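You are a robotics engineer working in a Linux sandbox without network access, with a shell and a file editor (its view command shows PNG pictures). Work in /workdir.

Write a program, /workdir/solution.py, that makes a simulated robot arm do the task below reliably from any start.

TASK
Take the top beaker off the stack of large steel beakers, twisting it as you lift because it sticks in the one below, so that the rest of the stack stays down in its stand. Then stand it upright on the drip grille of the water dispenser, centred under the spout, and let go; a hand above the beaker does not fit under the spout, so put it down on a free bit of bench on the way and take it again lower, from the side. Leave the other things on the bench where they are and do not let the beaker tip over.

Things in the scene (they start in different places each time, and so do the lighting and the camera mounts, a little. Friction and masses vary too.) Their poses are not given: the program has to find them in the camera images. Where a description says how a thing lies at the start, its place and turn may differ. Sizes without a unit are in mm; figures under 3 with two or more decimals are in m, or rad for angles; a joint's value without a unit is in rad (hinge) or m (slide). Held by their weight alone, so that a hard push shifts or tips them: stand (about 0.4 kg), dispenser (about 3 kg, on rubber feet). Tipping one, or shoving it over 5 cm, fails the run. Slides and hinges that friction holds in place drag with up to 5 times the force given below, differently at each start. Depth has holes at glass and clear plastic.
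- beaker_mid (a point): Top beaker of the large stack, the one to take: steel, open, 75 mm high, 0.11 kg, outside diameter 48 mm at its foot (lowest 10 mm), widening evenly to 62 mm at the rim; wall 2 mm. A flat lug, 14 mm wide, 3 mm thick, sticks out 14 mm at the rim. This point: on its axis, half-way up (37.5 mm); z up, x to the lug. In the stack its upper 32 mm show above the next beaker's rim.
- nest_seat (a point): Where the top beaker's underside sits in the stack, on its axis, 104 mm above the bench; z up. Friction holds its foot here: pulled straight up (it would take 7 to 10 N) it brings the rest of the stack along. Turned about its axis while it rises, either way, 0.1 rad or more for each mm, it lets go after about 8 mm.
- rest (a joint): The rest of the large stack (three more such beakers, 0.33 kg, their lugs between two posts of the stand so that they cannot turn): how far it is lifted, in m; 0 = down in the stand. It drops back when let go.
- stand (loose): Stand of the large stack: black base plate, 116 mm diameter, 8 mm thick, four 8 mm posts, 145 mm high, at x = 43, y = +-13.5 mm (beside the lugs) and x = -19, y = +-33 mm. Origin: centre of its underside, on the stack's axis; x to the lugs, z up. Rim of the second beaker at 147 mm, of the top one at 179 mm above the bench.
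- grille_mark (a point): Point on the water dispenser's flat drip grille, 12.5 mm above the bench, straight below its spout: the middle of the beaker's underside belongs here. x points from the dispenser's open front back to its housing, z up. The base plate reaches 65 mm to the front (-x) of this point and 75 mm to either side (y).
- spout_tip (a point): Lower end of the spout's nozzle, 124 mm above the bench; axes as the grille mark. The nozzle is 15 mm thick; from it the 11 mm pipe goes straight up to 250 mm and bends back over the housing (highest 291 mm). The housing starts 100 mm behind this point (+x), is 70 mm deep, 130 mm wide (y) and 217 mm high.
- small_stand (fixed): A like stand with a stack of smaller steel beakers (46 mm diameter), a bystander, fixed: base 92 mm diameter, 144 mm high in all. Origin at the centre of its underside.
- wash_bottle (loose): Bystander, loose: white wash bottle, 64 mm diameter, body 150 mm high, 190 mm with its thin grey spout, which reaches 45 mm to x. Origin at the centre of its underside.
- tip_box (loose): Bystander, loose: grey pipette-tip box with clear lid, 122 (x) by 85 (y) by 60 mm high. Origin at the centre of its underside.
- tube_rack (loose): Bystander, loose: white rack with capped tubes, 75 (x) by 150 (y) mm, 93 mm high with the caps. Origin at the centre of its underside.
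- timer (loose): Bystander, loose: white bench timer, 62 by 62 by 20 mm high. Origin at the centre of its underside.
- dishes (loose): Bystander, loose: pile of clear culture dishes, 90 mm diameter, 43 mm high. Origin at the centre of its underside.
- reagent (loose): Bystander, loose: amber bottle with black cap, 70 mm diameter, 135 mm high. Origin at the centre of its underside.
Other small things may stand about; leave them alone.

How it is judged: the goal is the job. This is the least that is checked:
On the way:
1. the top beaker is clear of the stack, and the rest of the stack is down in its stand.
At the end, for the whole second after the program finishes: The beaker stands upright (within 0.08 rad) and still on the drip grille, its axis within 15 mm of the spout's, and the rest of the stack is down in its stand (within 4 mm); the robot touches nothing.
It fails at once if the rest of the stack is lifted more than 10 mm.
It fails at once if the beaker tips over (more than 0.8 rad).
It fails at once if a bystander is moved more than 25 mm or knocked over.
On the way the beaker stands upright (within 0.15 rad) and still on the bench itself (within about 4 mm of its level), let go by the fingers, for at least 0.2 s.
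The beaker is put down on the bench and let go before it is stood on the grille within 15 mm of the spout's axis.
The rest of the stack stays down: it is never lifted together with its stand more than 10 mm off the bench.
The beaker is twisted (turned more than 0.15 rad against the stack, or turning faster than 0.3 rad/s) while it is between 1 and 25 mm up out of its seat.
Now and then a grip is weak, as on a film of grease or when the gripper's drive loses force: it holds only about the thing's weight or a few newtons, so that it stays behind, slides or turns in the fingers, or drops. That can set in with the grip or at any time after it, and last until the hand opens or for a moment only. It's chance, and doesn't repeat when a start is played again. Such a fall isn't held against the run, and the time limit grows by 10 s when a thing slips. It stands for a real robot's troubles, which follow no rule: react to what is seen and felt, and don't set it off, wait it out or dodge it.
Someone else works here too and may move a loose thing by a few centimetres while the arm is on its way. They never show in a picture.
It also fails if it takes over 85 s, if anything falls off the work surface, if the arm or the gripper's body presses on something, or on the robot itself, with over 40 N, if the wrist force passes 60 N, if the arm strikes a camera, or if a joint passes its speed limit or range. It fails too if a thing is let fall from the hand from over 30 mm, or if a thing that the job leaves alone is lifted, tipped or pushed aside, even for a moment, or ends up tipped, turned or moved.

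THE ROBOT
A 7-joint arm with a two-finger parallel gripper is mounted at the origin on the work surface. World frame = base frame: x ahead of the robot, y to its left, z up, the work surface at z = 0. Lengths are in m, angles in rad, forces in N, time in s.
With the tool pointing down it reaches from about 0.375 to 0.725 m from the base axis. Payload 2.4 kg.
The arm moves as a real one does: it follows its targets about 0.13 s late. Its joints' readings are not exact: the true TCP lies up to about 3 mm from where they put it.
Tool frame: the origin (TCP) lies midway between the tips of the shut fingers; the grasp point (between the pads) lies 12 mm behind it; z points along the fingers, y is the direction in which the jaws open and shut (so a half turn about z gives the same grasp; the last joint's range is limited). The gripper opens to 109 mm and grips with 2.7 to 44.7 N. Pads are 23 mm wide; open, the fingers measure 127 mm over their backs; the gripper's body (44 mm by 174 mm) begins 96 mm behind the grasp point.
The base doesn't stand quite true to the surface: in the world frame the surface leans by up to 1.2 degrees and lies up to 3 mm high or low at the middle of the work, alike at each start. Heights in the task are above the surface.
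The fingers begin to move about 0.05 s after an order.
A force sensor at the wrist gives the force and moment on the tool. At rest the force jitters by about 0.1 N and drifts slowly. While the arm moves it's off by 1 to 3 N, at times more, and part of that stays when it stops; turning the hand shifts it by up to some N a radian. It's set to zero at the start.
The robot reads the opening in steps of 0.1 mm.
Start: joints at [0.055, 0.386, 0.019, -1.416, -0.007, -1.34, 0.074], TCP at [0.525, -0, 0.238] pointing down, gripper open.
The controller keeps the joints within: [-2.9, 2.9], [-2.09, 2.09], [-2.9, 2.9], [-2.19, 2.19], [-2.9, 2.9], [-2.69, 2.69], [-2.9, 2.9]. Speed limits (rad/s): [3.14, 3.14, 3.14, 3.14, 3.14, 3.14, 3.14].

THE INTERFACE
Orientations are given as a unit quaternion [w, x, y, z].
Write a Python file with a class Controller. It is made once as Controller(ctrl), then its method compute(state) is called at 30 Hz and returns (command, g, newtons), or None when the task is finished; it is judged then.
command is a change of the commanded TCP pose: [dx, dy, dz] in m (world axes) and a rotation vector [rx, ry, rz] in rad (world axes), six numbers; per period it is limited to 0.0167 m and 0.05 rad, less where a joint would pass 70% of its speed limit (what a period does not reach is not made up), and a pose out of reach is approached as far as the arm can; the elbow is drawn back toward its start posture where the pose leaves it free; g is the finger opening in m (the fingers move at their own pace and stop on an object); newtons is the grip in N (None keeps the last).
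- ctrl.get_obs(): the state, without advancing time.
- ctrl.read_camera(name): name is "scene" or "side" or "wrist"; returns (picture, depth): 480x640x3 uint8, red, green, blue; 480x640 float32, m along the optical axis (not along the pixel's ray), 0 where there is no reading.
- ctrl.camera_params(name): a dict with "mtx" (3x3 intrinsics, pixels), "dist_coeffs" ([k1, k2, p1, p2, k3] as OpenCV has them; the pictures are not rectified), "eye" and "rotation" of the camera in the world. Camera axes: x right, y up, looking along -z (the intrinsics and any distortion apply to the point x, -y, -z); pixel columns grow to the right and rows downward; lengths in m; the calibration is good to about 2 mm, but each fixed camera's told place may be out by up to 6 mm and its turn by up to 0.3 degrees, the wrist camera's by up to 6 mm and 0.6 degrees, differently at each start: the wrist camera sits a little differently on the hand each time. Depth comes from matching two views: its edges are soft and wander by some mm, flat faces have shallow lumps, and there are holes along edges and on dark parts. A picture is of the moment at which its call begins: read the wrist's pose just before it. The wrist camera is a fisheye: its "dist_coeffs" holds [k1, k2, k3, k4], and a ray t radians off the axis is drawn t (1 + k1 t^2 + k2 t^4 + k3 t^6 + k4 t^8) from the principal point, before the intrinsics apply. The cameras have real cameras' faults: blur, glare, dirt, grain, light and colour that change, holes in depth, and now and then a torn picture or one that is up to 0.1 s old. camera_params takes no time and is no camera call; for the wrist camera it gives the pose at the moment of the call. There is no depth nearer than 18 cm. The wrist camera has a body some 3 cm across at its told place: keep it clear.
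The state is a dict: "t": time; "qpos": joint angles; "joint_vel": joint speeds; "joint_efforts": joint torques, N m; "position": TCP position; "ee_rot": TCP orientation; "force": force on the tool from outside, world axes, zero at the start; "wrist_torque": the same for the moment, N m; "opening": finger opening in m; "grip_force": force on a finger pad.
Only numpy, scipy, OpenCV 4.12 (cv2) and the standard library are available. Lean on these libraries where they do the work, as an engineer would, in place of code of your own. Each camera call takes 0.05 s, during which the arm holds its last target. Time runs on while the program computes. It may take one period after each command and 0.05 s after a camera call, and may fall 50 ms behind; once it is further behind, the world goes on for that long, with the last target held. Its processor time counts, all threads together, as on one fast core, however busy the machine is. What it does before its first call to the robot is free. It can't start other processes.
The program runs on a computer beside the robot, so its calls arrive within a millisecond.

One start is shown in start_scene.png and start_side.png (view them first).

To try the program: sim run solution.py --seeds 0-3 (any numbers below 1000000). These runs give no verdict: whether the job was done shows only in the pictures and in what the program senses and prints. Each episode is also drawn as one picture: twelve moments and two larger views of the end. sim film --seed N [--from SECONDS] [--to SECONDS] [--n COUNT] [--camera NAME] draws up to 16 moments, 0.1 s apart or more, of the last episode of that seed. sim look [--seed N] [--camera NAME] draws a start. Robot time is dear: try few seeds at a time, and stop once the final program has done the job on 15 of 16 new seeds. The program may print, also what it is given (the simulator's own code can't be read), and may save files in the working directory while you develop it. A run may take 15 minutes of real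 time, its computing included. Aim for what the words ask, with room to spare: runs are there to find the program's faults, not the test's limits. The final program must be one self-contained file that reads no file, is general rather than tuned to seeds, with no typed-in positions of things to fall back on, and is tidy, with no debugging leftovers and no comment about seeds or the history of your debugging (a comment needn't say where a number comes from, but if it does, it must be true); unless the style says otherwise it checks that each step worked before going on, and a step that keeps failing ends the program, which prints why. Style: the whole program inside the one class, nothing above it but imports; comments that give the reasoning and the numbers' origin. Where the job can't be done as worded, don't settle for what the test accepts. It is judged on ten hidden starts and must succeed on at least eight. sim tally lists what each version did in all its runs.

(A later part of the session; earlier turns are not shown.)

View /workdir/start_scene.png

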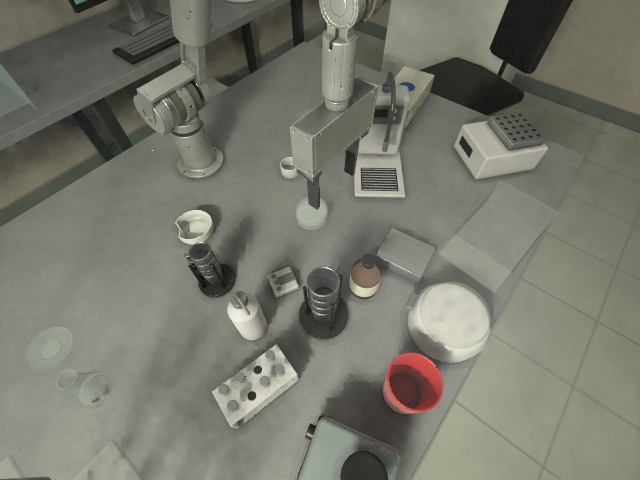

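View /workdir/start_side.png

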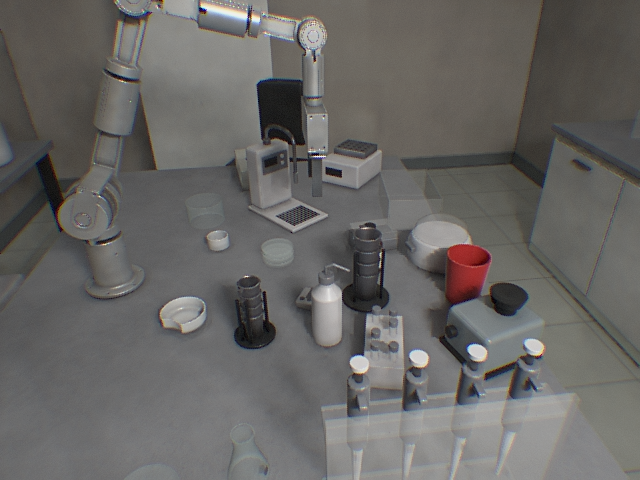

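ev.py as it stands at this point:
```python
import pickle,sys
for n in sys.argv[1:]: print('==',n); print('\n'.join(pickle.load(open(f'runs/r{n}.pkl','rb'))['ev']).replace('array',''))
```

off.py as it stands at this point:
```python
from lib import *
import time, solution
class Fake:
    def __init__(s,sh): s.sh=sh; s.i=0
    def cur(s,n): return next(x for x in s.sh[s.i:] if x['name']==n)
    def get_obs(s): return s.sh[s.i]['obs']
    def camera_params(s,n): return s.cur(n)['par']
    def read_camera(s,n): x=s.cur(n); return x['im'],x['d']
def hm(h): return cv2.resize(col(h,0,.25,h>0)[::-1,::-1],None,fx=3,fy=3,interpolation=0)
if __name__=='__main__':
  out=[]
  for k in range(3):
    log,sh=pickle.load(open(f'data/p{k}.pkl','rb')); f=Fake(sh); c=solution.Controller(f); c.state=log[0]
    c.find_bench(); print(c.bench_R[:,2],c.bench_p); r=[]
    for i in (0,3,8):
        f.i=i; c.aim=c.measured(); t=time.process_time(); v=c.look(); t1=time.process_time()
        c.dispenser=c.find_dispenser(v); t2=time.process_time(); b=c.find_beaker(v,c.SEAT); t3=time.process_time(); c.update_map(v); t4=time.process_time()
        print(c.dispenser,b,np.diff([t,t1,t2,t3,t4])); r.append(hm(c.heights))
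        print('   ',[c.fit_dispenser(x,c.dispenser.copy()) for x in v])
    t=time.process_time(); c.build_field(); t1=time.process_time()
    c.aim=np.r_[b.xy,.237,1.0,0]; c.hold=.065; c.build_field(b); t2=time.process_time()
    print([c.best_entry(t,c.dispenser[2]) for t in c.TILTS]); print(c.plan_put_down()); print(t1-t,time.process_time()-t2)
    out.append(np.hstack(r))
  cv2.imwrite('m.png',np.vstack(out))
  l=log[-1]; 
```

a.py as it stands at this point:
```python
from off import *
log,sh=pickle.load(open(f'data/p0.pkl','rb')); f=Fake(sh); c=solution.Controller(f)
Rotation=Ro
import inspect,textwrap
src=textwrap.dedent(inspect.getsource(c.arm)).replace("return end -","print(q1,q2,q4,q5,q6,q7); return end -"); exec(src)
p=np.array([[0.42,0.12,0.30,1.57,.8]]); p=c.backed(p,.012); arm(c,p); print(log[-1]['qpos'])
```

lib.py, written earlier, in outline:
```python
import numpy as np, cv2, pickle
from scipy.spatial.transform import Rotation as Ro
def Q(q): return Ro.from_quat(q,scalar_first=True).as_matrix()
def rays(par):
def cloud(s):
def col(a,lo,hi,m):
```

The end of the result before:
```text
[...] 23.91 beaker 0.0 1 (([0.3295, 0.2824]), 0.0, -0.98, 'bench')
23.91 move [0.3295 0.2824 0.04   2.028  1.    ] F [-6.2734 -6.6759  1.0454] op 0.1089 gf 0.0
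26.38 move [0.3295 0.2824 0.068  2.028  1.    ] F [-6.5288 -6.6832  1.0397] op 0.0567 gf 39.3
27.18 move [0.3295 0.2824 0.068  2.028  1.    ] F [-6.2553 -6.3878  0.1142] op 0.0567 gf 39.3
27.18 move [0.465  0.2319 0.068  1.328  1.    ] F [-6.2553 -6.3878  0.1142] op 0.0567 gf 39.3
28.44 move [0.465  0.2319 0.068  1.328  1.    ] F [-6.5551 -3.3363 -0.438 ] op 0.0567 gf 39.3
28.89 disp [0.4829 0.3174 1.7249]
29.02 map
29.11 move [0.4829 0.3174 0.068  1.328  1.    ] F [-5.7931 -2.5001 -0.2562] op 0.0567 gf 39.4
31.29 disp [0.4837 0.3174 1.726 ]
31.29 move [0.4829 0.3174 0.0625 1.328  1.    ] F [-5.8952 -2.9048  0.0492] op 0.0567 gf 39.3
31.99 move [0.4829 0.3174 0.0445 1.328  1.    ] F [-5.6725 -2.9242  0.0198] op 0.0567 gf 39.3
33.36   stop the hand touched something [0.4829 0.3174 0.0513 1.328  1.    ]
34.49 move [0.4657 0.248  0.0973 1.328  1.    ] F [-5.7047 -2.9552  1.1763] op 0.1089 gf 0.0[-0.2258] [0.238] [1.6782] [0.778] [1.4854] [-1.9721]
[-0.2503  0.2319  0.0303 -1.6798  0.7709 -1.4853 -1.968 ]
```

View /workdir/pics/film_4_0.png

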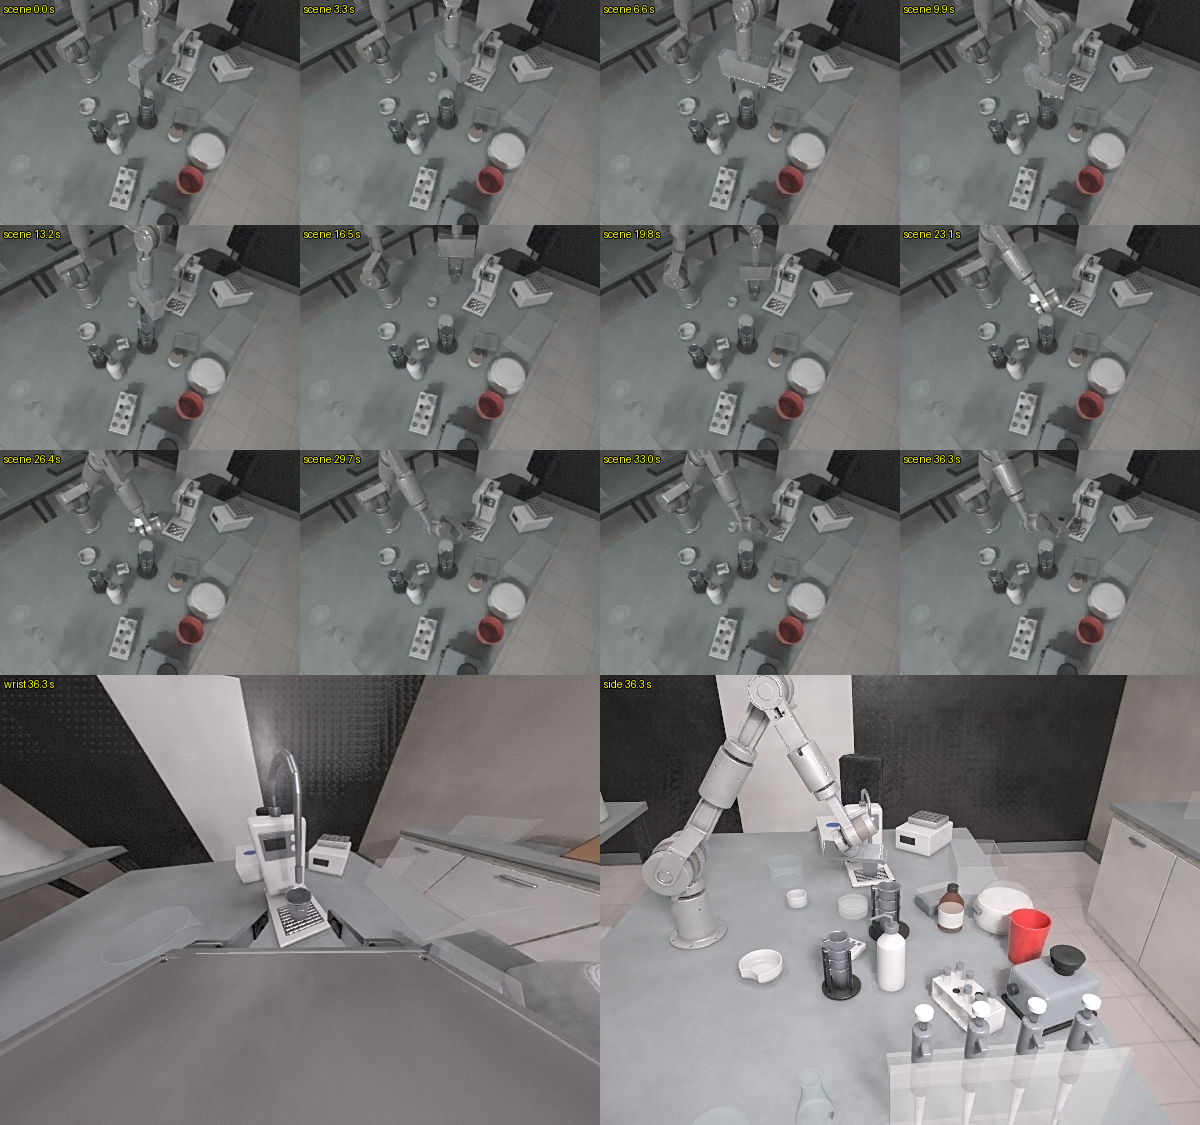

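```bash
cd /workdir; cat solution.py wrap.py > dev.py; sim run dev.py --seeds 1-6
```

```text
seed 1: ran (37.1 s, 1.43 s of it while the program computed)
  peaks (forces smoothed over 0.04 s; joint_speed as a share of its limit): {'wrist_N': 9.32, 'joint_speed': 0.44}
  printed:
    Done: the beaker stands on the grille, 2.7 mm from the spout's axis
    saved 1
seed 2: ran (41.63 s, 1.78 s of it while the program computed)
  peaks (forces smoothed over 0.04 s; joint_speed as a share of its limit): {'wrist_N': 6.06, 'joint_speed': 0.71}; upsets: ['dispenser was moved 19 mm at 20.6 s']
  printed:
    Done: the beaker stands on the grille, 1.5 mm from the spout's axis
    saved 2
seed 3: ran (37.04 s, 1.48 s of it while the program computed)
  peaks (forces smoothed over 0.04 s; joint_speed as a share of its limit): {'wrist_N': 6.76, 'joint_speed': 0.7}; upsets: ['dispenser was moved 25 mm at 16.6 s']
  printed:
    Done: the beaker stands on the grille, 1.4 mm from the spout's axis
    saved 0
seed 4: ran (82.18 s, 2.38 s of it while the program computed)
  peaks (forces smoothed over 0.04 s; joint_speed as a share of its limit): {'wrist_N': 5.55, 'joint_speed': 0.4}
  printed:
    13.7 s: no free spot on the bench with room for the side grip
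    26.1 s: no free spot on the bench with room for the side grip
    38.6 s: no free spot on the bench with room for the side grip
    51.2 s: no free spot on the bench with room for the side grip
    63.4 s: no free spot on the bench with room for the side grip
    75.9 s: no free spot on the bench with room for the side grip
    Giving up at 80.8 s: too many failed tries, the last: no free spot on the bench with room for the side grip
    saved 5
seed 5: ran (43.14 s, 1.57 s of it while the program computed)
  peaks (forces smoothed over 0.04 s; joint_speed as a share of its limit): {'wrist_N': 7.06, 'joint_speed': 0.62}
  printed:
    Done: the beaker stands on the grille, 1.4 mm from the spout's axis
    saved 4
seed 6: ran (39.92 s, 1.52 s of it while the program computed)
  peaks (forces smoothed over 0.04 s; joint_speed as a share of its limit): {'wrist_N': 6.26, 'joint_speed': 0.58}
  printed:
    Done: the beaker stands on the grille, 3.2 mm from the spout's axis
    saved 3
seed 1 drawn, picture: /workdir/pics/film_10_1.png
seed 2 drawn, picture: /workdir/pics/film_10_2.png
seed 3 drawn, picture: /workdir/pics/film_10_3.png
seed 4 drawn, picture: /workdir/pics/film_10_4.png
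seed 5 drawn, picture: /workdir/pics/film_10_5.png
seed 6 drawn, picture: /workdir/pics/film_10_6.png
6 run
```

```bash
cd /workdir; python3 ev.py 5 | head -60; python3 ev.py 2 0 | cut -c1-130; cat > a.py <<'E'
from off import *
r=[]
for n in range(6):
    d=pickle.load(open(f'runs/r{n}.pkl','rb')); r.append(hm(d['maps'][4][1]))
cv2.imwrite('m.png',np.vstack([np.hstack(r[:3]),np.hstack(r[3:])]))
E
python3 a.py
```

View /workdir/m.png

```text
== 5
0.74 disp [0.5379 0.2061 1.7701]
0.74 beaker 0.104 3 (([ 0.6882, -0.0872]), 0.104, -2.07, 'stack')
0.81 map
0.81 move [0.5775 0.01   0.29   1.1174 0.    ] F [ 0.0833 -0.1411  0.0448] op 0.1089 gf 0.0
2.42 map
2.42 move [ 0.6882 -0.0872  0.24    1.0739  0.    ] F [ 2.4338 -0.6111 -0.1072] op 0.1089 gf 0.0
3.81 map
3.81 beaker 0.104 3 (([ 0.6875, -0.0864]), 0.104, -2.07, 'stack')
3.81 move [ 0.6875 -0.0864  0.24   -1.325   0.    ] F [ 2.9787 -0.5861 -0.1949] op 0.1089 gf 0.0
6.42 map
6.42 beaker 0.104 3 (([ 0.684 , -0.0909]), 0.104, -2.06, 'stack')
6.42 move [ 0.684  -0.0909  0.211  -2.0569  0.    ] F [0.492  3.1992 0.1485] op 0.1089 gf 0.0
7.97 beaker 0.104 1 (([ 0.6854, -0.0881]), 0.104, -2.05, 'stack')
7.97 move [ 0.6854 -0.0881  0.169  -2.0569  0.    ] F [ 2.3185  4.664  -0.2027] op 0.0950 gf 0.0
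10.04 floor -0.066428735233586
10.04 move [ 0.6854 -0.0881  0.184   0.5431  0.    ] F [ 2.8439  3.8515 -0.62  ] op 0.0604 gf 39.7
12.69 floor -0.06689995896591273
12.69 move [ 0.6854 -0.0881  0.237   0.5431  0.    ] F [ 1.1892 -0.5736 -0.7743] op 0.0604 gf 39.7
13.88 disp [0.5343 0.2059 1.7687]
13.96 map
14.11 floor -0.06650235073950228
14.11 move [ 0.6854 -0.0881  0.191   0.5431  0.    ] F [ 1.3729 -0.5386 -0.9194] op 0.0604 gf 39.7
15.31 move [ 0.6854 -0.0881  0.173   0.5431  0.    ] F [ 1.6265 -0.9506 -1.1788] op 0.0604 gf 39.7
17.04   stop the hand touched something [ 0.6854 -0.0881  0.1752  0.5431  0.    ]
18.04 move [ 0.6854 -0.0881  0.2252  0.5431  0.    ] F [ 1.4571 -0.6907  0.2153] op 0.0950 gf 0.0
19.23 disp [0.5346 0.2057 1.7703]
19.30 map
19.42 beaker 0.104 3 (([ 0.6841, -0.0903]), 0.1111, 0.51, 'stack')
19.42 move [ 0.6841 -0.0903  0.2181  0.5108  0.    ] F [ 1.3141 -0.7833  0.1083] op 0.0950 gf 0.0
20.43 beaker 0.104 1 (([ 0.6839, -0.0901]), 0.1116, 0.48, 'stack')
20.43 move [ 0.6839 -0.0901  0.1766  0.5108  0.    ] F [ 1.2825 -0.4513  0.1101] op 0.0950 gf 0.0
22.50 floor -0.0680833588624948
22.50 move [ 0.6839 -0.0901  0.1916 -2.0892  0.    ] F [ 1.403  -0.5135  0.7906] op 0.0605 gf 40.0
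25.15 floor -0.06859630017995186
25.15 move [ 0.6839 -0.0901  0.237  -2.0892  0.    ] F [ 2.068   4.5115 -1.0169] op 0.0605 gf 40.0
26.27 disp [0.5378 0.2053 1.7713]
26.35 map
26.48 floor -0.06826103373895756
26.48 move [ 0.6839 -0.0901  0.191  -2.0892  0.    ] F [ 2.1301  4.4265 -0.8505] op 0.0605 gf 40.0
27.68 move [ 0.6839 -0.0901  0.173  -2.0892  0.    ] F [ 1.7221  5.0397 -0.5657] op 0.0605 gf 40.0
29.44   stop the hand touched something [ 0.6839 -0.0901  0.1748 -2.0892  0.    ]
30.44 move [ 0.6839 -0.0901  0.2248 -2.0892  0.    ] F [ 2.4822  4.3117 -0.4637] op 0.0950 gf 0.0
31.62 disp [0.5357 0.2051 1.7597]
31.69 map
31.79 beaker 0.104 3 (([ 0.6862, -0.0883]), 0.109, -2.06, 'stack')
31.79 move [ 0.6862 -0.0883  0.216  -2.0641  0.    ] F [ 2.0997  3.9968 -0.0859] op 0.0950 gf 0.0
32.84 beaker 0.104 1 (([ 0.6862, -0.0884]), 0.1085, -2.05, 'stack')
32.84 move [ 0.6862 -0.0884  0.1735 -2.0641  0.    ] F [1.9182 4.3711 0.2273] op 0.0950 gf 0.0
34.91 floor -0.06735568861690702
34.91 move [ 0.6862 -0.0884  0.1885  0.5359  0.    ] F [ 2.0383  3.9435 -1.3636] op 0.0604 gf 39.9
37.56 floor -0.06534115730480358
37.56 move [ 0.6862 -0.0884  0.237   0.5359  0.    ] F [ 1.3584 -1.0533 -0.8686] op 0.0602 gf 39.9
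38.71 disp [0.5343 0.2058 1.7685]
38.79 map
38.92 floor -0.06500853346304701
38.92 move [ 0.6862 -0.0884  0.191   0.5359  0.    ] F [ 1.3832 -0.6072 -1.109 ] op 0.0602 gf 39.9
40.12 move [ 0.6862 -0.0884  0.173   0.5359  0.    ] F [ 1.0915 -0.7405 -0.8906] op 0.0602 gf 39.9
41.96   stop the hand touched something [ 0.6862 -0.0884  0.1741  0.5359  0.    ]
42.96 move [ 0.6862 -0.0884  0.2241  0.5359  0.    ] F [ 1.5189 -0.9164  0.0906] op 0.0950 gf 0.0
== 2
0.74 disp [0.5211 0.3221 1.7703]
0.74 beaker 0.104 3 (([ 0.5457, -0.2715]), 0.104, -2.85, 'stack')
0.81 map
0.81 move [0.5607 0.126  0.29   1.3211 0.    ] F [-0.0494 -0.058  -0.0589] op 0.1089 gf 0.0
2.59 map
2.59 move [ 0.5457 -0.2715  0.24    0.7383  0.    ] F [-0.6713  1.3686 -0.2505] op 0.1089 gf 0.0
4.97 map
4.97 beaker 0.104 3 (([ 0.5472, -0.2742]), 0.104, -2.86, 'stack')
4.97 move [ 0.5472 -0.2742  0.24   -1.6645  0.    ] F [ 0.4462  0.9948 -0.2055] op 0.1089 gf 0.0
7.59 map
7.59 beaker 0.104 3 (([ 0.5473, -0.2674]), 0.104, -2.81, 'stack')
7.59 move [ 0.5473 -0.2674  0.211  -2.8126  0.    ] F [-1.8271 -0.5848  0.0201] op 0.1089 gf 0.0
9.47 beaker 0.104 1 (([ 0.5487, -0.2709]), 0.104, -2.84, 'stack')
9.47 move [ 0.5487 -0.2709  0.169  -2.8126  0.    ] F [-2.3126  0.5435  0.227 ] op 0.0950 gf 0.0
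11.54 floor -0.06425484752810466
11.54 move [ 0.5487 -0.2709  0.184  -0.2126  0.    ] F [-2.361   0.17   -0.1418] op 0.0607 gf 40.0
14.19 floor -0.06467391854645144
14.19 move [ 0.5487 -0.2709  0.237  -0.2126  0.    ] F [-0.2418 -0.1405 -0.9566] op 0.0607 gf 40.0
15.38 disp [0.5257 0.3213 1.7695]
15.46 map
15.58 floor -0.06432405416662143
15.69 move [ 0.5487 -0.2709  0.237  -0.2126  0.    ] F [-0.2859 -0.3488 -1.2486] op 0.0607 gf 40.0
15.69 move [0.388  0.246  0.237  1.7695 0.    ] F [-0.2859 -0.3488 -1.2486] op 0.0607 gf 40.0
18.73 move [0.388  0.246  0.105  1.7695 0.    ] F [-0.1868  3.5654 -1.1891] op 0.0607 gf 40.0
20.10 disp [0.5248 0.3244 1.7729]
20.18 map
20.28 move [0.388  0.246  0.075  1.7695 0.    ] F [-1.0039  1.8354 -1.4554] op 0.0607 gf 40.0
21.28 move [0.388  0.246  0.057  1.7695 0.    ] F [-0.8977  2.0078 -1.2666] op 0.0607 gf 40.0
22.52   stop the hand touched something [0.388  0.246  0.0654 1.7695 0.    ]
23.52 move [0.388  0.246  0.1154 1.7695 0.    ] F [-0.9946  1.5402  0.3632] op 0.0950 gf 0.0
24.31 move [0.388  0.246  0.1154 1.7695 0.    ] F [-0.7317  1.4376  0.1113] op 0.0950 gf 0.0
24.31 move [0.4024 0.1759 0.1154 1.7729 1.    ] F [-0.7317  1.4376  0.1113] op 0.0950 gf 0.0
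25.41 move [0.4024 0.1759 0.115  1.7729 1.    ] F [-0.9285  0.9347  0.2412] op 0.1089 gf 0.0
25.41 move [0.4024 0.1759 0.0859 1.7729 1.    ] F [-0.9285  0.9347  0.2412] op 0.1089 gf 0.0
26.52 beaker 0.0 1 (([0.3878, 0.2477]), 0.0, 1.71, 'bench')
26.52 move [0.3878 0.2477 0.04   1.7729 1.    ] F [-0.6305  0.4574  0.5135] op 0.1089 gf 0.0
28.96 move [0.3878 0.2477 0.068  1.7729 1.    ] F [-0.4086  0.5294  1.4122] op 0.0556 gf 39.6
29.73 move [0.3878 0.2477 0.068  1.7729 1.    ] F [-0.6606  0.9854 -0.0475] op 0.0556 gf 39.7
29.73 move [0.5428 0.2362 0.068  1.7729 1.    ] F [-0.6606  0.9854 -0.0475] op 0.0556 gf 39.7
31.09 move [0.5428 0.2362 0.068  1.7729 1.    ] F [-0.6035  0.4486 -0.3468] op 0.0556 gf 39.7
31.59 disp [0.5417 0.3158 1.7649]
31.68 map
31.76 move [0.5428 0.2362 0.068  1.7729 1.    ] F [-0.6307  0.8182 -0.6342] op 0.0556 gf 39.7
31.76 move [0.5233 0.2277 0.068  1.3649 1.    ] F [-0.6307  0.8182 -0.6342] op 0.0556 gf 39.7
32.39 move [0.5233 0.2277 0.068  1.3649 1.    ] F [-1.2303  0.9725 -0.5307] op 0.0556 gf 39.7
32.84 disp [0.5412 0.3159 1.7628]
32.97 map
33.03 move [0.5412 0.3159 0.068  1.3649 1.    ] F [-0.569   0.3651 -0.469 ] op 0.0556 gf 39.7
35.25 disp [0.5408 0.3165 1.7637]
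35.25 move [0.5412 0.3159 0.0625 1.3649 1.    ] F [-0.7565  0.2385 -0.6038] op 0.0556 gf 39.7
35.95 move [0.5412 0.3159 0.0445 1.3649 1.    ] F [-0.1149  0.5431 -0.5204] op 0.0556 gf 39.7
37.32   stop the hand touched something [0.5412 0.3159 0.0513 1.3649 1.    ]
38.45 move [0.5265 0.2459 0.0973 1.3649 1.    ] F [-0.5833  0.2861  0.7128] op 0.1089 gf 0.0
39.98 disp [0.5411 0.316  1.7631]
40.07 map
40.24 beaker 0.104 3 None
40.24 beaker 0.0 3 (([0.542 , 0.3171]), 0.0125, 1.34, 'grille')
40.24 shift [ 0.0033 -0.0016  0.    ]
== 0
0.72 disp [0.5841 0.264  1.7836]
0.72 beaker 0.104 3 (([ 0.6229, -0.146 ]), 0.104, -2.05, 'stack')
0.79 map
0.79 move [0.5964 0.0653 0.29   1.209  0.    ] F [-0.1554 -0.0383 -0.0069] op 0.1089 gf 0.0
2.48 map
2.48 move [ 0.6229 -0.146   0.24    0.9698  0.    ] F [-1.5626  0.0611 -0.4501] op 0.1089 gf 0.0
4.12 map
4.12 beaker 0.104 3 (([ 0.6233, -0.1447]), 0.104, -2.04, 'stack')
4.12 move [ 0.6233 -0.1447  0.24   -1.4281  0.    ] F [-1.078   0.2894 -0.2941] op 0.1089 gf 0.0
6.74 map
6.74 beaker 0.104 3 (([ 0.6184, -0.1469]), 0.104, -2.03, 'stack')
6.74 move [ 0.6184 -0.1469  0.211  -2.0318  0.    ] F [ 0.1498 -1.2922  0.0689] op 0.1089 gf 0.0
8.19 beaker 0.104 1 (([ 0.6207, -0.1446]), 0.104, -2.04, 'stack')
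8.19 move [ 0.6207 -0.1446  0.169  -2.0318  0.    ] F [-0.663  -2.0879 -0.4024] op 0.0950 gf 0.0
10.26 floor -0.05957972552936466
10.26 move [ 0.6207 -0.1446  0.184   0.5682  0.    ] F [-0.4459 -1.8576 -0.3933] op 0.0605 gf 39.8
12.91 floor -0.05993534683263638
12.91 move [ 0.6207 -0.1446  0.237   0.5682  0.    ] F [-0.8941  0.2011 -1.686 ] op 0.0605 gf 39.8
14.09 disp [0.5836 0.2656 1.7624]
14.18 map
14.31 floor -0.05961447791747457
14.43 move [ 0.6207 -0.1446  0.237   0.5682  0.    ] F [-0.7438  0.2396 -1.6162] op 0.0605 gf 39.8
14.43 move [0.496  0.12   0.237  1.1624 0.    ] F [-0.7438  0.2396 -1.6162] op 0.0605 gf 39.8
16.19 move [0.496  0.12   0.105  1.1624 0.    ] F [-2.1401  1.917  -2.0224] op 0.0605 gf 39.8
17.57 disp [0.57   0.2886 1.7819]
17.64 map
17.74 move [0.496  0.12   0.075  1.1624 0.    ] F [-1.1656 -0.0219 -1.3817] op 0.0605 gf 39.8
18.74 move [0.496  0.12   0.057  1.1624 0.    ] F [-1.1559  0.2169 -1.7196] op 0.0605 gf 39.8
20.01   stop the hand touched something [0.496  0.12   0.065  1.1624 0.    ]
21.01 move [0.496  0.12   0.115  1.1624 0.    ] F [-1.1142  0.1179 -0.5461] op 0.0950 gf 0.0
21.81 move [0.496  0.12   0.115  1.1624 0.    ] F [-0.8579  0.1474  0.0074] op 0.0950 gf 0.0
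21.81 move [0.4778 0.0588 0.115  1.2819 0.85  ] F [-0.8579  0.1474  0.0074] op 0.0950 gf 0.0
22.77 move [0.4778 0.0588 0.115  1.2819 0.85  ] F [-1.0274  0.008  -0.4619] op 0.1089 gf 0.0
22.77 move [0.4778 0.0588 0.0961 1.2819 0.85  ] F [-1.0274  0.008  -0.4619] op 0.1089 gf 0.0
23.86 beaker 0.0 1 (([0.4935, 0.1192]), 0.0, 1.17, 'bench')
23.86 move [0.4935 0.1192 0.04   1.2819 0.85  ] F [-1.6101  0.1018  0.1786] op 0.1089 gf 0.0
26.29 move [0.4935 0.1192 0.068  1.2819 0.85  ] F [-1.278  -0.0358  0.4422] op 0.0558 gf 39.2
27.06 move [0.4935 0.1192 0.068  1.2819 0.85  ] F [-1.0821 -0.5686 -1.0598] op 0.0558 gf 39.3
27.06 move [0.5531 0.2002 0.068  1.3819 0.85  ] F [-1.0821 -0.5686 -1.0598] op 0.0558 gf 39.3
28.06 move [0.5531 0.2002 0.068  1.3819 0.85  ] F [-1.1391 -0.0908 -1.1865] op 0.0558 gf 39.3
28.56 disp [0.5692 0.2864 1.7823]
28.64 map
28.75 move [0.5692 0.2864 0.068  1.3819 0.85  ] F [-1.0699 -1.5808 -1.3349] op 0.0558 gf 39.3
30.93 disp [0.57   0.2869 1.786 ]
30.93 move [0.5692 0.2864 0.0625 1.3819 0.85  ] F [-1.4343 -0.2159 -0.9435] op 0.0558 gf 39.3
31.63 move [0.5692 0.2864 0.0445 1.3819 0.85  ] F [-1.3287 -0.1142 -1.0259] op 0.0558 gf 39.3
32.87   stop the hand touched something [0.5692 0.2864 0.0529 1.3819 0.85  ]
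34.00 move [0.5572 0.2236 0.109  1.3819 0.85  ] F [-1.4158 -0.3233  0.1207] op 0.1089 gf 0.0
35.53 disp [0.5692 0.2862 1.7818]
35.61 map
35.74 beaker 0.104 3 None
35.74 beaker 0.0 3 (([0.568 , 0.2869]), 0.0125, 1.13, 'grille')
35.74 shift [-0.0018 -0.0022  0.    ]
```

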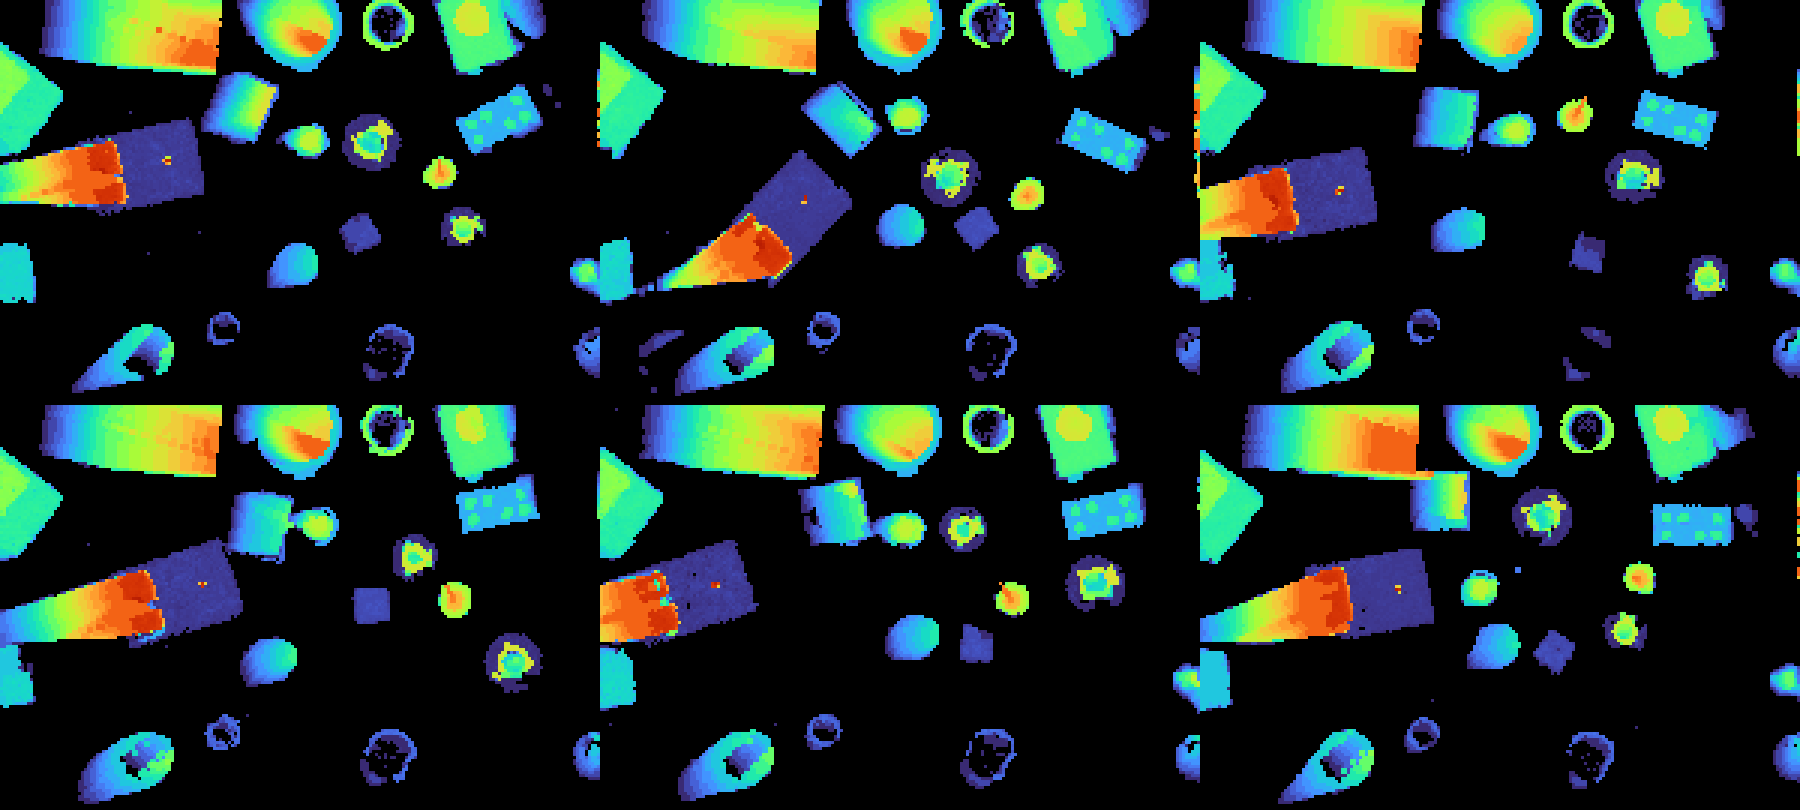

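```bash
cd /workdir; cat >> off.py <<'E'
def load(n):
    import glob
    d=pickle.load(open(f'runs/r{n}.pkl','rb')); sh=[]
    for f in sorted(glob.glob(f'shots/s{n}_*.pkl')): sh+=pickle.load(open(f,'rb'))
    for s in sh: s['d']=s['d'].astype(np.float32)*1e-4
    f=Fake(sh); c=solution.Controller(f); c.bench_R,c.bench_p=d['bench']; c.camera_shift=d['shift']; c.state=d['log'][0]
    return d,f,c
E
cat > a.py <<'E'
from off import *
d,f,c=load(5); c.heights=d['maps'][4][1]; c.dispenser=np.array([0.5343,0.2059,1.7687]); c.build_field()
np.set_printoptions(linewidth=220)
yaws=np.arange(0,3.3,.15); print('    ',(yaws*100).astype(int))
for t in (1.3,1.15,1,.85,.75,.68):
    g=np.array([[*c.dispenser[:2],.0525,y,t] for y in yaws]); ga=np.array([c.gate(y,t) for y in yaws])
    print(t); 
    for nm,x in (('grip',c.gap(g)),('back',c.gap(c.backed(g,.085))),('gate',c.gap(ga,.04))): print(nm,np.maximum(x*1000,-99).astype(int))
for n in (0,2,4):
    L=pickle.load(open(f'runs/r{n}.pkl','rb'))['log']; i=np.argmax([abs(l['joint_vel']).max() for l in L])
    for l in L[i-12:i+13:4]: print(round(l['t'],2),l['qpos'],l['joint_vel'].round(1),l['aim'])
E
python3 a.py
```

```text
     [  0  15  30  44  60  75  89 105 120 135 150 165 179 195 210 225 240 254 270 285 300 315]
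1.3
grip [-99 -99 -99 -99 -99 -99 -99 -99 -99 -31 -31 -31 -31 -44 -52 -28 -42 -45 -99 -99 -99 -99]
back [-99 -99 -99 -99 -99 -99 -99 -99 -99 -30 -31 -31 -31 -28 -30 -31 -99 -99 -99 -99 -99 -99]
gate [-99 -99 -99 -99 -99 -99 -99 -99 -99 -27 -30 -31 -29 -25 -30 -31 -99 -99 -99 -99 -99 -99]
1.15
grip [-99 -99 -99 -99 -99 -99 -99 -99 -31 -31 -28 -29 -31 -31 -31 -19 -48 -50 -99 -99 -99 -99]
back [-99 -99 -99 -99 -99 -99 -99 -99 -20 -25 -25 -31 -29 -20 -30 -25 -99 -99 -99 -99 -99 -99]
gate [-99 -99 -99 -99 -99 -99 -99 -99 -23 -26 -29 -31 -31 -26 -29 -31 -99 -99 -99 -99 -99 -99]
1
grip [-99 -99 -99 -99 -99 -99 -99 -18 -24 -18 -13 -15 -19 -21 -23  -7  -9  -9 -21 -99 -99 -99]
back [-99 -99 -99 -99 -99 -99 -99 -99 -11 -11 -10 -11 -11 -11  -9  -1 -27 -99 -99 -99 -99 -99]
gate [-99 -99 -99 -99 -99 -99 -99 -99 -19 -23 -23 -28 -25 -21 -31 -26 -99 -99 -99 -99 -99 -99]
0.85
grip [-99 -99 -99 -99 -99 -99 -99  -1   0   5   8   8   4   1  -1   2  12  20  13   4   1 -99]
back [-99 -99 -99 -99 -99 -99 -99  13  12  12  14  13  12  12  12  12   1  -5 -99 -99 -99 -99]
gate [-99 -99 -99 -99 -99 -99 -99 -99 -23 -27 -25 -28 -28 -23 -23 -16 -30 -99 -99 -99 -99 -99]
0.75
grip [-99 -99 -99 -99 -99 -99  12  12  15  21  25  25  21  17  12  12  17  27  34  28  24 -99]
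back [-99 -99 -99 -99 -99 -99 -99  27  27  29  31  31  29  27  26  28  19  14  20 -99 -99 -99]
gate [-99 -99 -99 -99 -99 -99 -99 -11 -20 -20 -18 -20 -20 -20 -16  -7 -24 -26 -99 -99 -99 -99]
0.68
grip [-99 -99 -99 -99 -99 -99  20  19  20  20  20  19  19  19  19  20  20  21  22  23  24 -99]
back [-99 -99 -99 -99 -99 -99  41  37  38  41  43  43  41  39  37  39  32  29  35 -99 -99 -99]
gate [-99 -99 -99 -99 -99 -99 -99 -10 -15 -15 -13 -14 -15 -15 -13   0 -15 -18 -99 -99 -99 -99]
22.01 [ 0.3004  0.4672  0.0204 -1.7017 -0.0075 -0.9606 -0.8511] [-0.3 -0.2  0.1 -0.2  0.4  0.3 -0.5] [0.4942 0.1139 0.115  1.1743 0.085 ]
22.14 [ 0.23    0.4341  0.0436 -1.7525  0.0672 -0.8964 -0.9592] [-0.8 -0.3  0.3 -0.5  0.9  0.6 -1.2] [0.491  0.1032 0.115  1.1953 0.2338]
22.27 [ 0.0795  0.3917  0.1003 -1.8286  0.227  -0.8188 -1.1901] [-1.3 -0.3  0.5 -0.6  1.4  0.5 -2. ] [0.4874 0.0909 0.115  1.2192 0.4037]
22.41 [-0.1092  0.3729  0.1755 -1.8921  0.4214 -0.7798 -1.4719] [-1.4 -0.   0.6 -0.4  1.5  0.1 -2.2] [0.4837 0.0787 0.115  1.2431 0.5737]
22.54 [-0.3003  0.3845  0.244  -1.9348  0.6173 -0.7916 -1.7589] [-1.4  0.2  0.5 -0.2  1.4 -0.3 -2.1] [0.4803 0.0671 0.115  1.2657 0.7343]
22.68 [-0.4592  0.4281  0.293  -1.9571  0.7685 -0.8487 -2.0081] [-0.9  0.4  0.2 -0.1  0.8 -0.4 -1.5] [0.4783 0.0603 0.115  1.2789 0.8287]
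22.81 [-0.541   0.4662  0.3117 -1.9624  0.8422 -0.8963 -2.1397] [-0.3  0.2  0.  -0.   0.3 -0.2 -0.6] [0.4778 0.0588 0.1148 1.2819 0.85  ]
24.44 [ 0.6453  0.3888  0.013  -1.8385 -0.0194 -0.9211 -1.1022] [-0.  -0.  -0.   0.   0.1  0.  -0.2] [0.3885 0.2434 0.1154 1.7696 0.037 ]
24.57 [ 0.6052  0.376   0.0232 -1.8506  0.0327 -0.9001 -1.1733] [-0.6 -0.1  0.1 -0.2  0.7  0.2 -0.8] [0.3901 0.2356 0.1154 1.77   0.1481]
24.71 [ 0.4836  0.3545  0.055  -1.8814  0.166  -0.8683 -1.354 ] [-1.2 -0.1  0.3 -0.3  1.3  0.2 -1.8] [0.3925 0.2241 0.1154 1.7705 0.3125]
24.84 [ 0.3064  0.3474  0.1007 -1.9123  0.3519 -0.8637 -1.6123] [-1.4  0.   0.3 -0.2  1.5 -0.  -2.2] [0.3949 0.2124 0.1154 1.7711 0.4792]
24.98 [ 0.1226  0.3682  0.1437 -1.9302  0.5377 -0.9013 -1.8768] [-1.3  0.3  0.3 -0.1  1.3 -0.5 -1.9] [0.3973 0.2007 0.1154 1.7717 0.6458]
25.11 [-0.044   0.4223  0.1745 -1.9351  0.6861 -0.9778 -2.1067] [-1.2  0.5  0.2 -0.   0.9 -0.6 -1.5] [0.3997 0.1891 0.1154 1.7722 0.8125]
25.24 [-0.1836  0.4999  0.2032 -1.931   0.7861 -1.0712 -2.2853] [-0.9  0.6  0.2  0.1  0.6 -0.7 -1.1] [0.4015 0.18   0.1154 1.7727 0.9421]
26.26 [ 0.6722  0.4501  0.0218 -1.737  -0.0147 -0.9586 -1.103 ] [-0.1 -0.1  0.1 -0.1  0.2  0.2 -0.3] [0.4065 0.278  0.115  1.7952 0.0592]
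26.39 [ 0.614   0.4319  0.04   -1.7603  0.0529 -0.9272 -1.1823] [-0.7 -0.2  0.2 -0.3  0.8  0.3 -0.9] [0.4078 0.2692 0.115  1.7846 0.1917]
26.52 [ 0.4788  0.4057  0.0824 -1.8049  0.2007 -0.8854 -1.362 ] [-1.2 -0.2  0.4 -0.4  1.4  0.2 -1.7] [0.4093 0.2578 0.115  1.7711 0.362 ]
26.66 [ 0.2994  0.3959  0.1389 -1.851   0.391  -0.8677 -1.6059] [-1.4  0.   0.4 -0.3  1.5  0.  -1.9] [0.4109 0.2464 0.115  1.7575 0.5324]
26.79 [ 0.1173  0.4116  0.1881 -1.8871  0.5834 -0.888  -1.8584] [-1.4  0.2  0.4 -0.2  1.3 -0.3 -1.8] [0.4125 0.235  0.115  1.7439 0.7028]
26.93 [-0.0509  0.4607  0.2318 -1.9121  0.7465 -0.9471 -2.0862] [-1.2  0.5  0.3 -0.1  1.1 -0.5 -1.6] [0.4141 0.2236 0.115  1.7304 0.8731]
27.06 [-0.193   0.5369  0.2673 -1.9254  0.8668 -1.0281 -2.2801] [-1.   0.7  0.2 -0.1  0.7 -0.6 -1.3] [0.4156 0.2129 0.115  1.7176 1.0341]
```

```bash
cd /workdir; cat > tr.py <<'E'
from lib import *
import sys
def trace(n,t0,t1):
    L=[l for l in pickle.load(open(f'runs/r{n}.pkl','rb'))['log'] if t0<=l['t']<=t1 and l['aim'] is not None]
    im=np.full((330,900,3),255,np.uint8); X=lambda t:int((t-t0)/(t1-t0)*899); Y=lambda v:int(165-v*20)
    for v in range(-8,9): cv2.line(im,(0,Y(v)),(899,Y(v)),(150,150,150) if v==0 else (230,230,230))
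    for t in range(int(t0)+1,int(t1)+1): cv2.line(im,(X(t),0),(X(t),329),(220,220,220)); cv2.putText(im,str(t),(X(t),325),0,.4,(0,0,0))
    for f,c in [(lambda l:l['force'][2],(0,0,255)),(lambda l:l['wrist_torque'][2]*20,(255,0,0)),(lambda l:(l['position'][2]-L[0]['position'][2])*200,(0,160,0)),(lambda l:(l['opening']-.058)*1000,(0,0,0)),(lambda l:l['grip_force']/8,(200,0,200))]:
        cv2.polylines(im,[np.array([(X(l['t']),Y(f(l))) for l in L])],False,c)
    cv2.putText(im,f'r{n}',(5,15),0,.5,(0,0,0)); return im
if __name__=='__main__':
    o=[]
    for n in range(6):
        L=pickle.load(open(f'runs/r{n}.pkl','rb'))['log']; t=next(l['t'] for l in L if l['hold']); o.append(trace(n,t-.8,t+6))
    cv2.imwrite('m.png',np.hstack([np.vstack(o[:3]),np.vstack(o[3:])]))
E
python3 tr.py; cat > a.py <<'E'
from off import *
r=[]
for n in range(3):
    d=pickle.load(open(f'runs/r{n}.pkl','rb')); r.append(np.hstack([hm(d['maps'][i][1]) for i in (5,6,-1)]))
cv2.imwrite('m2.png',np.vstack(r))
E
python3 a.py
```

View /workdir/m.png

View /workdir/m2.png

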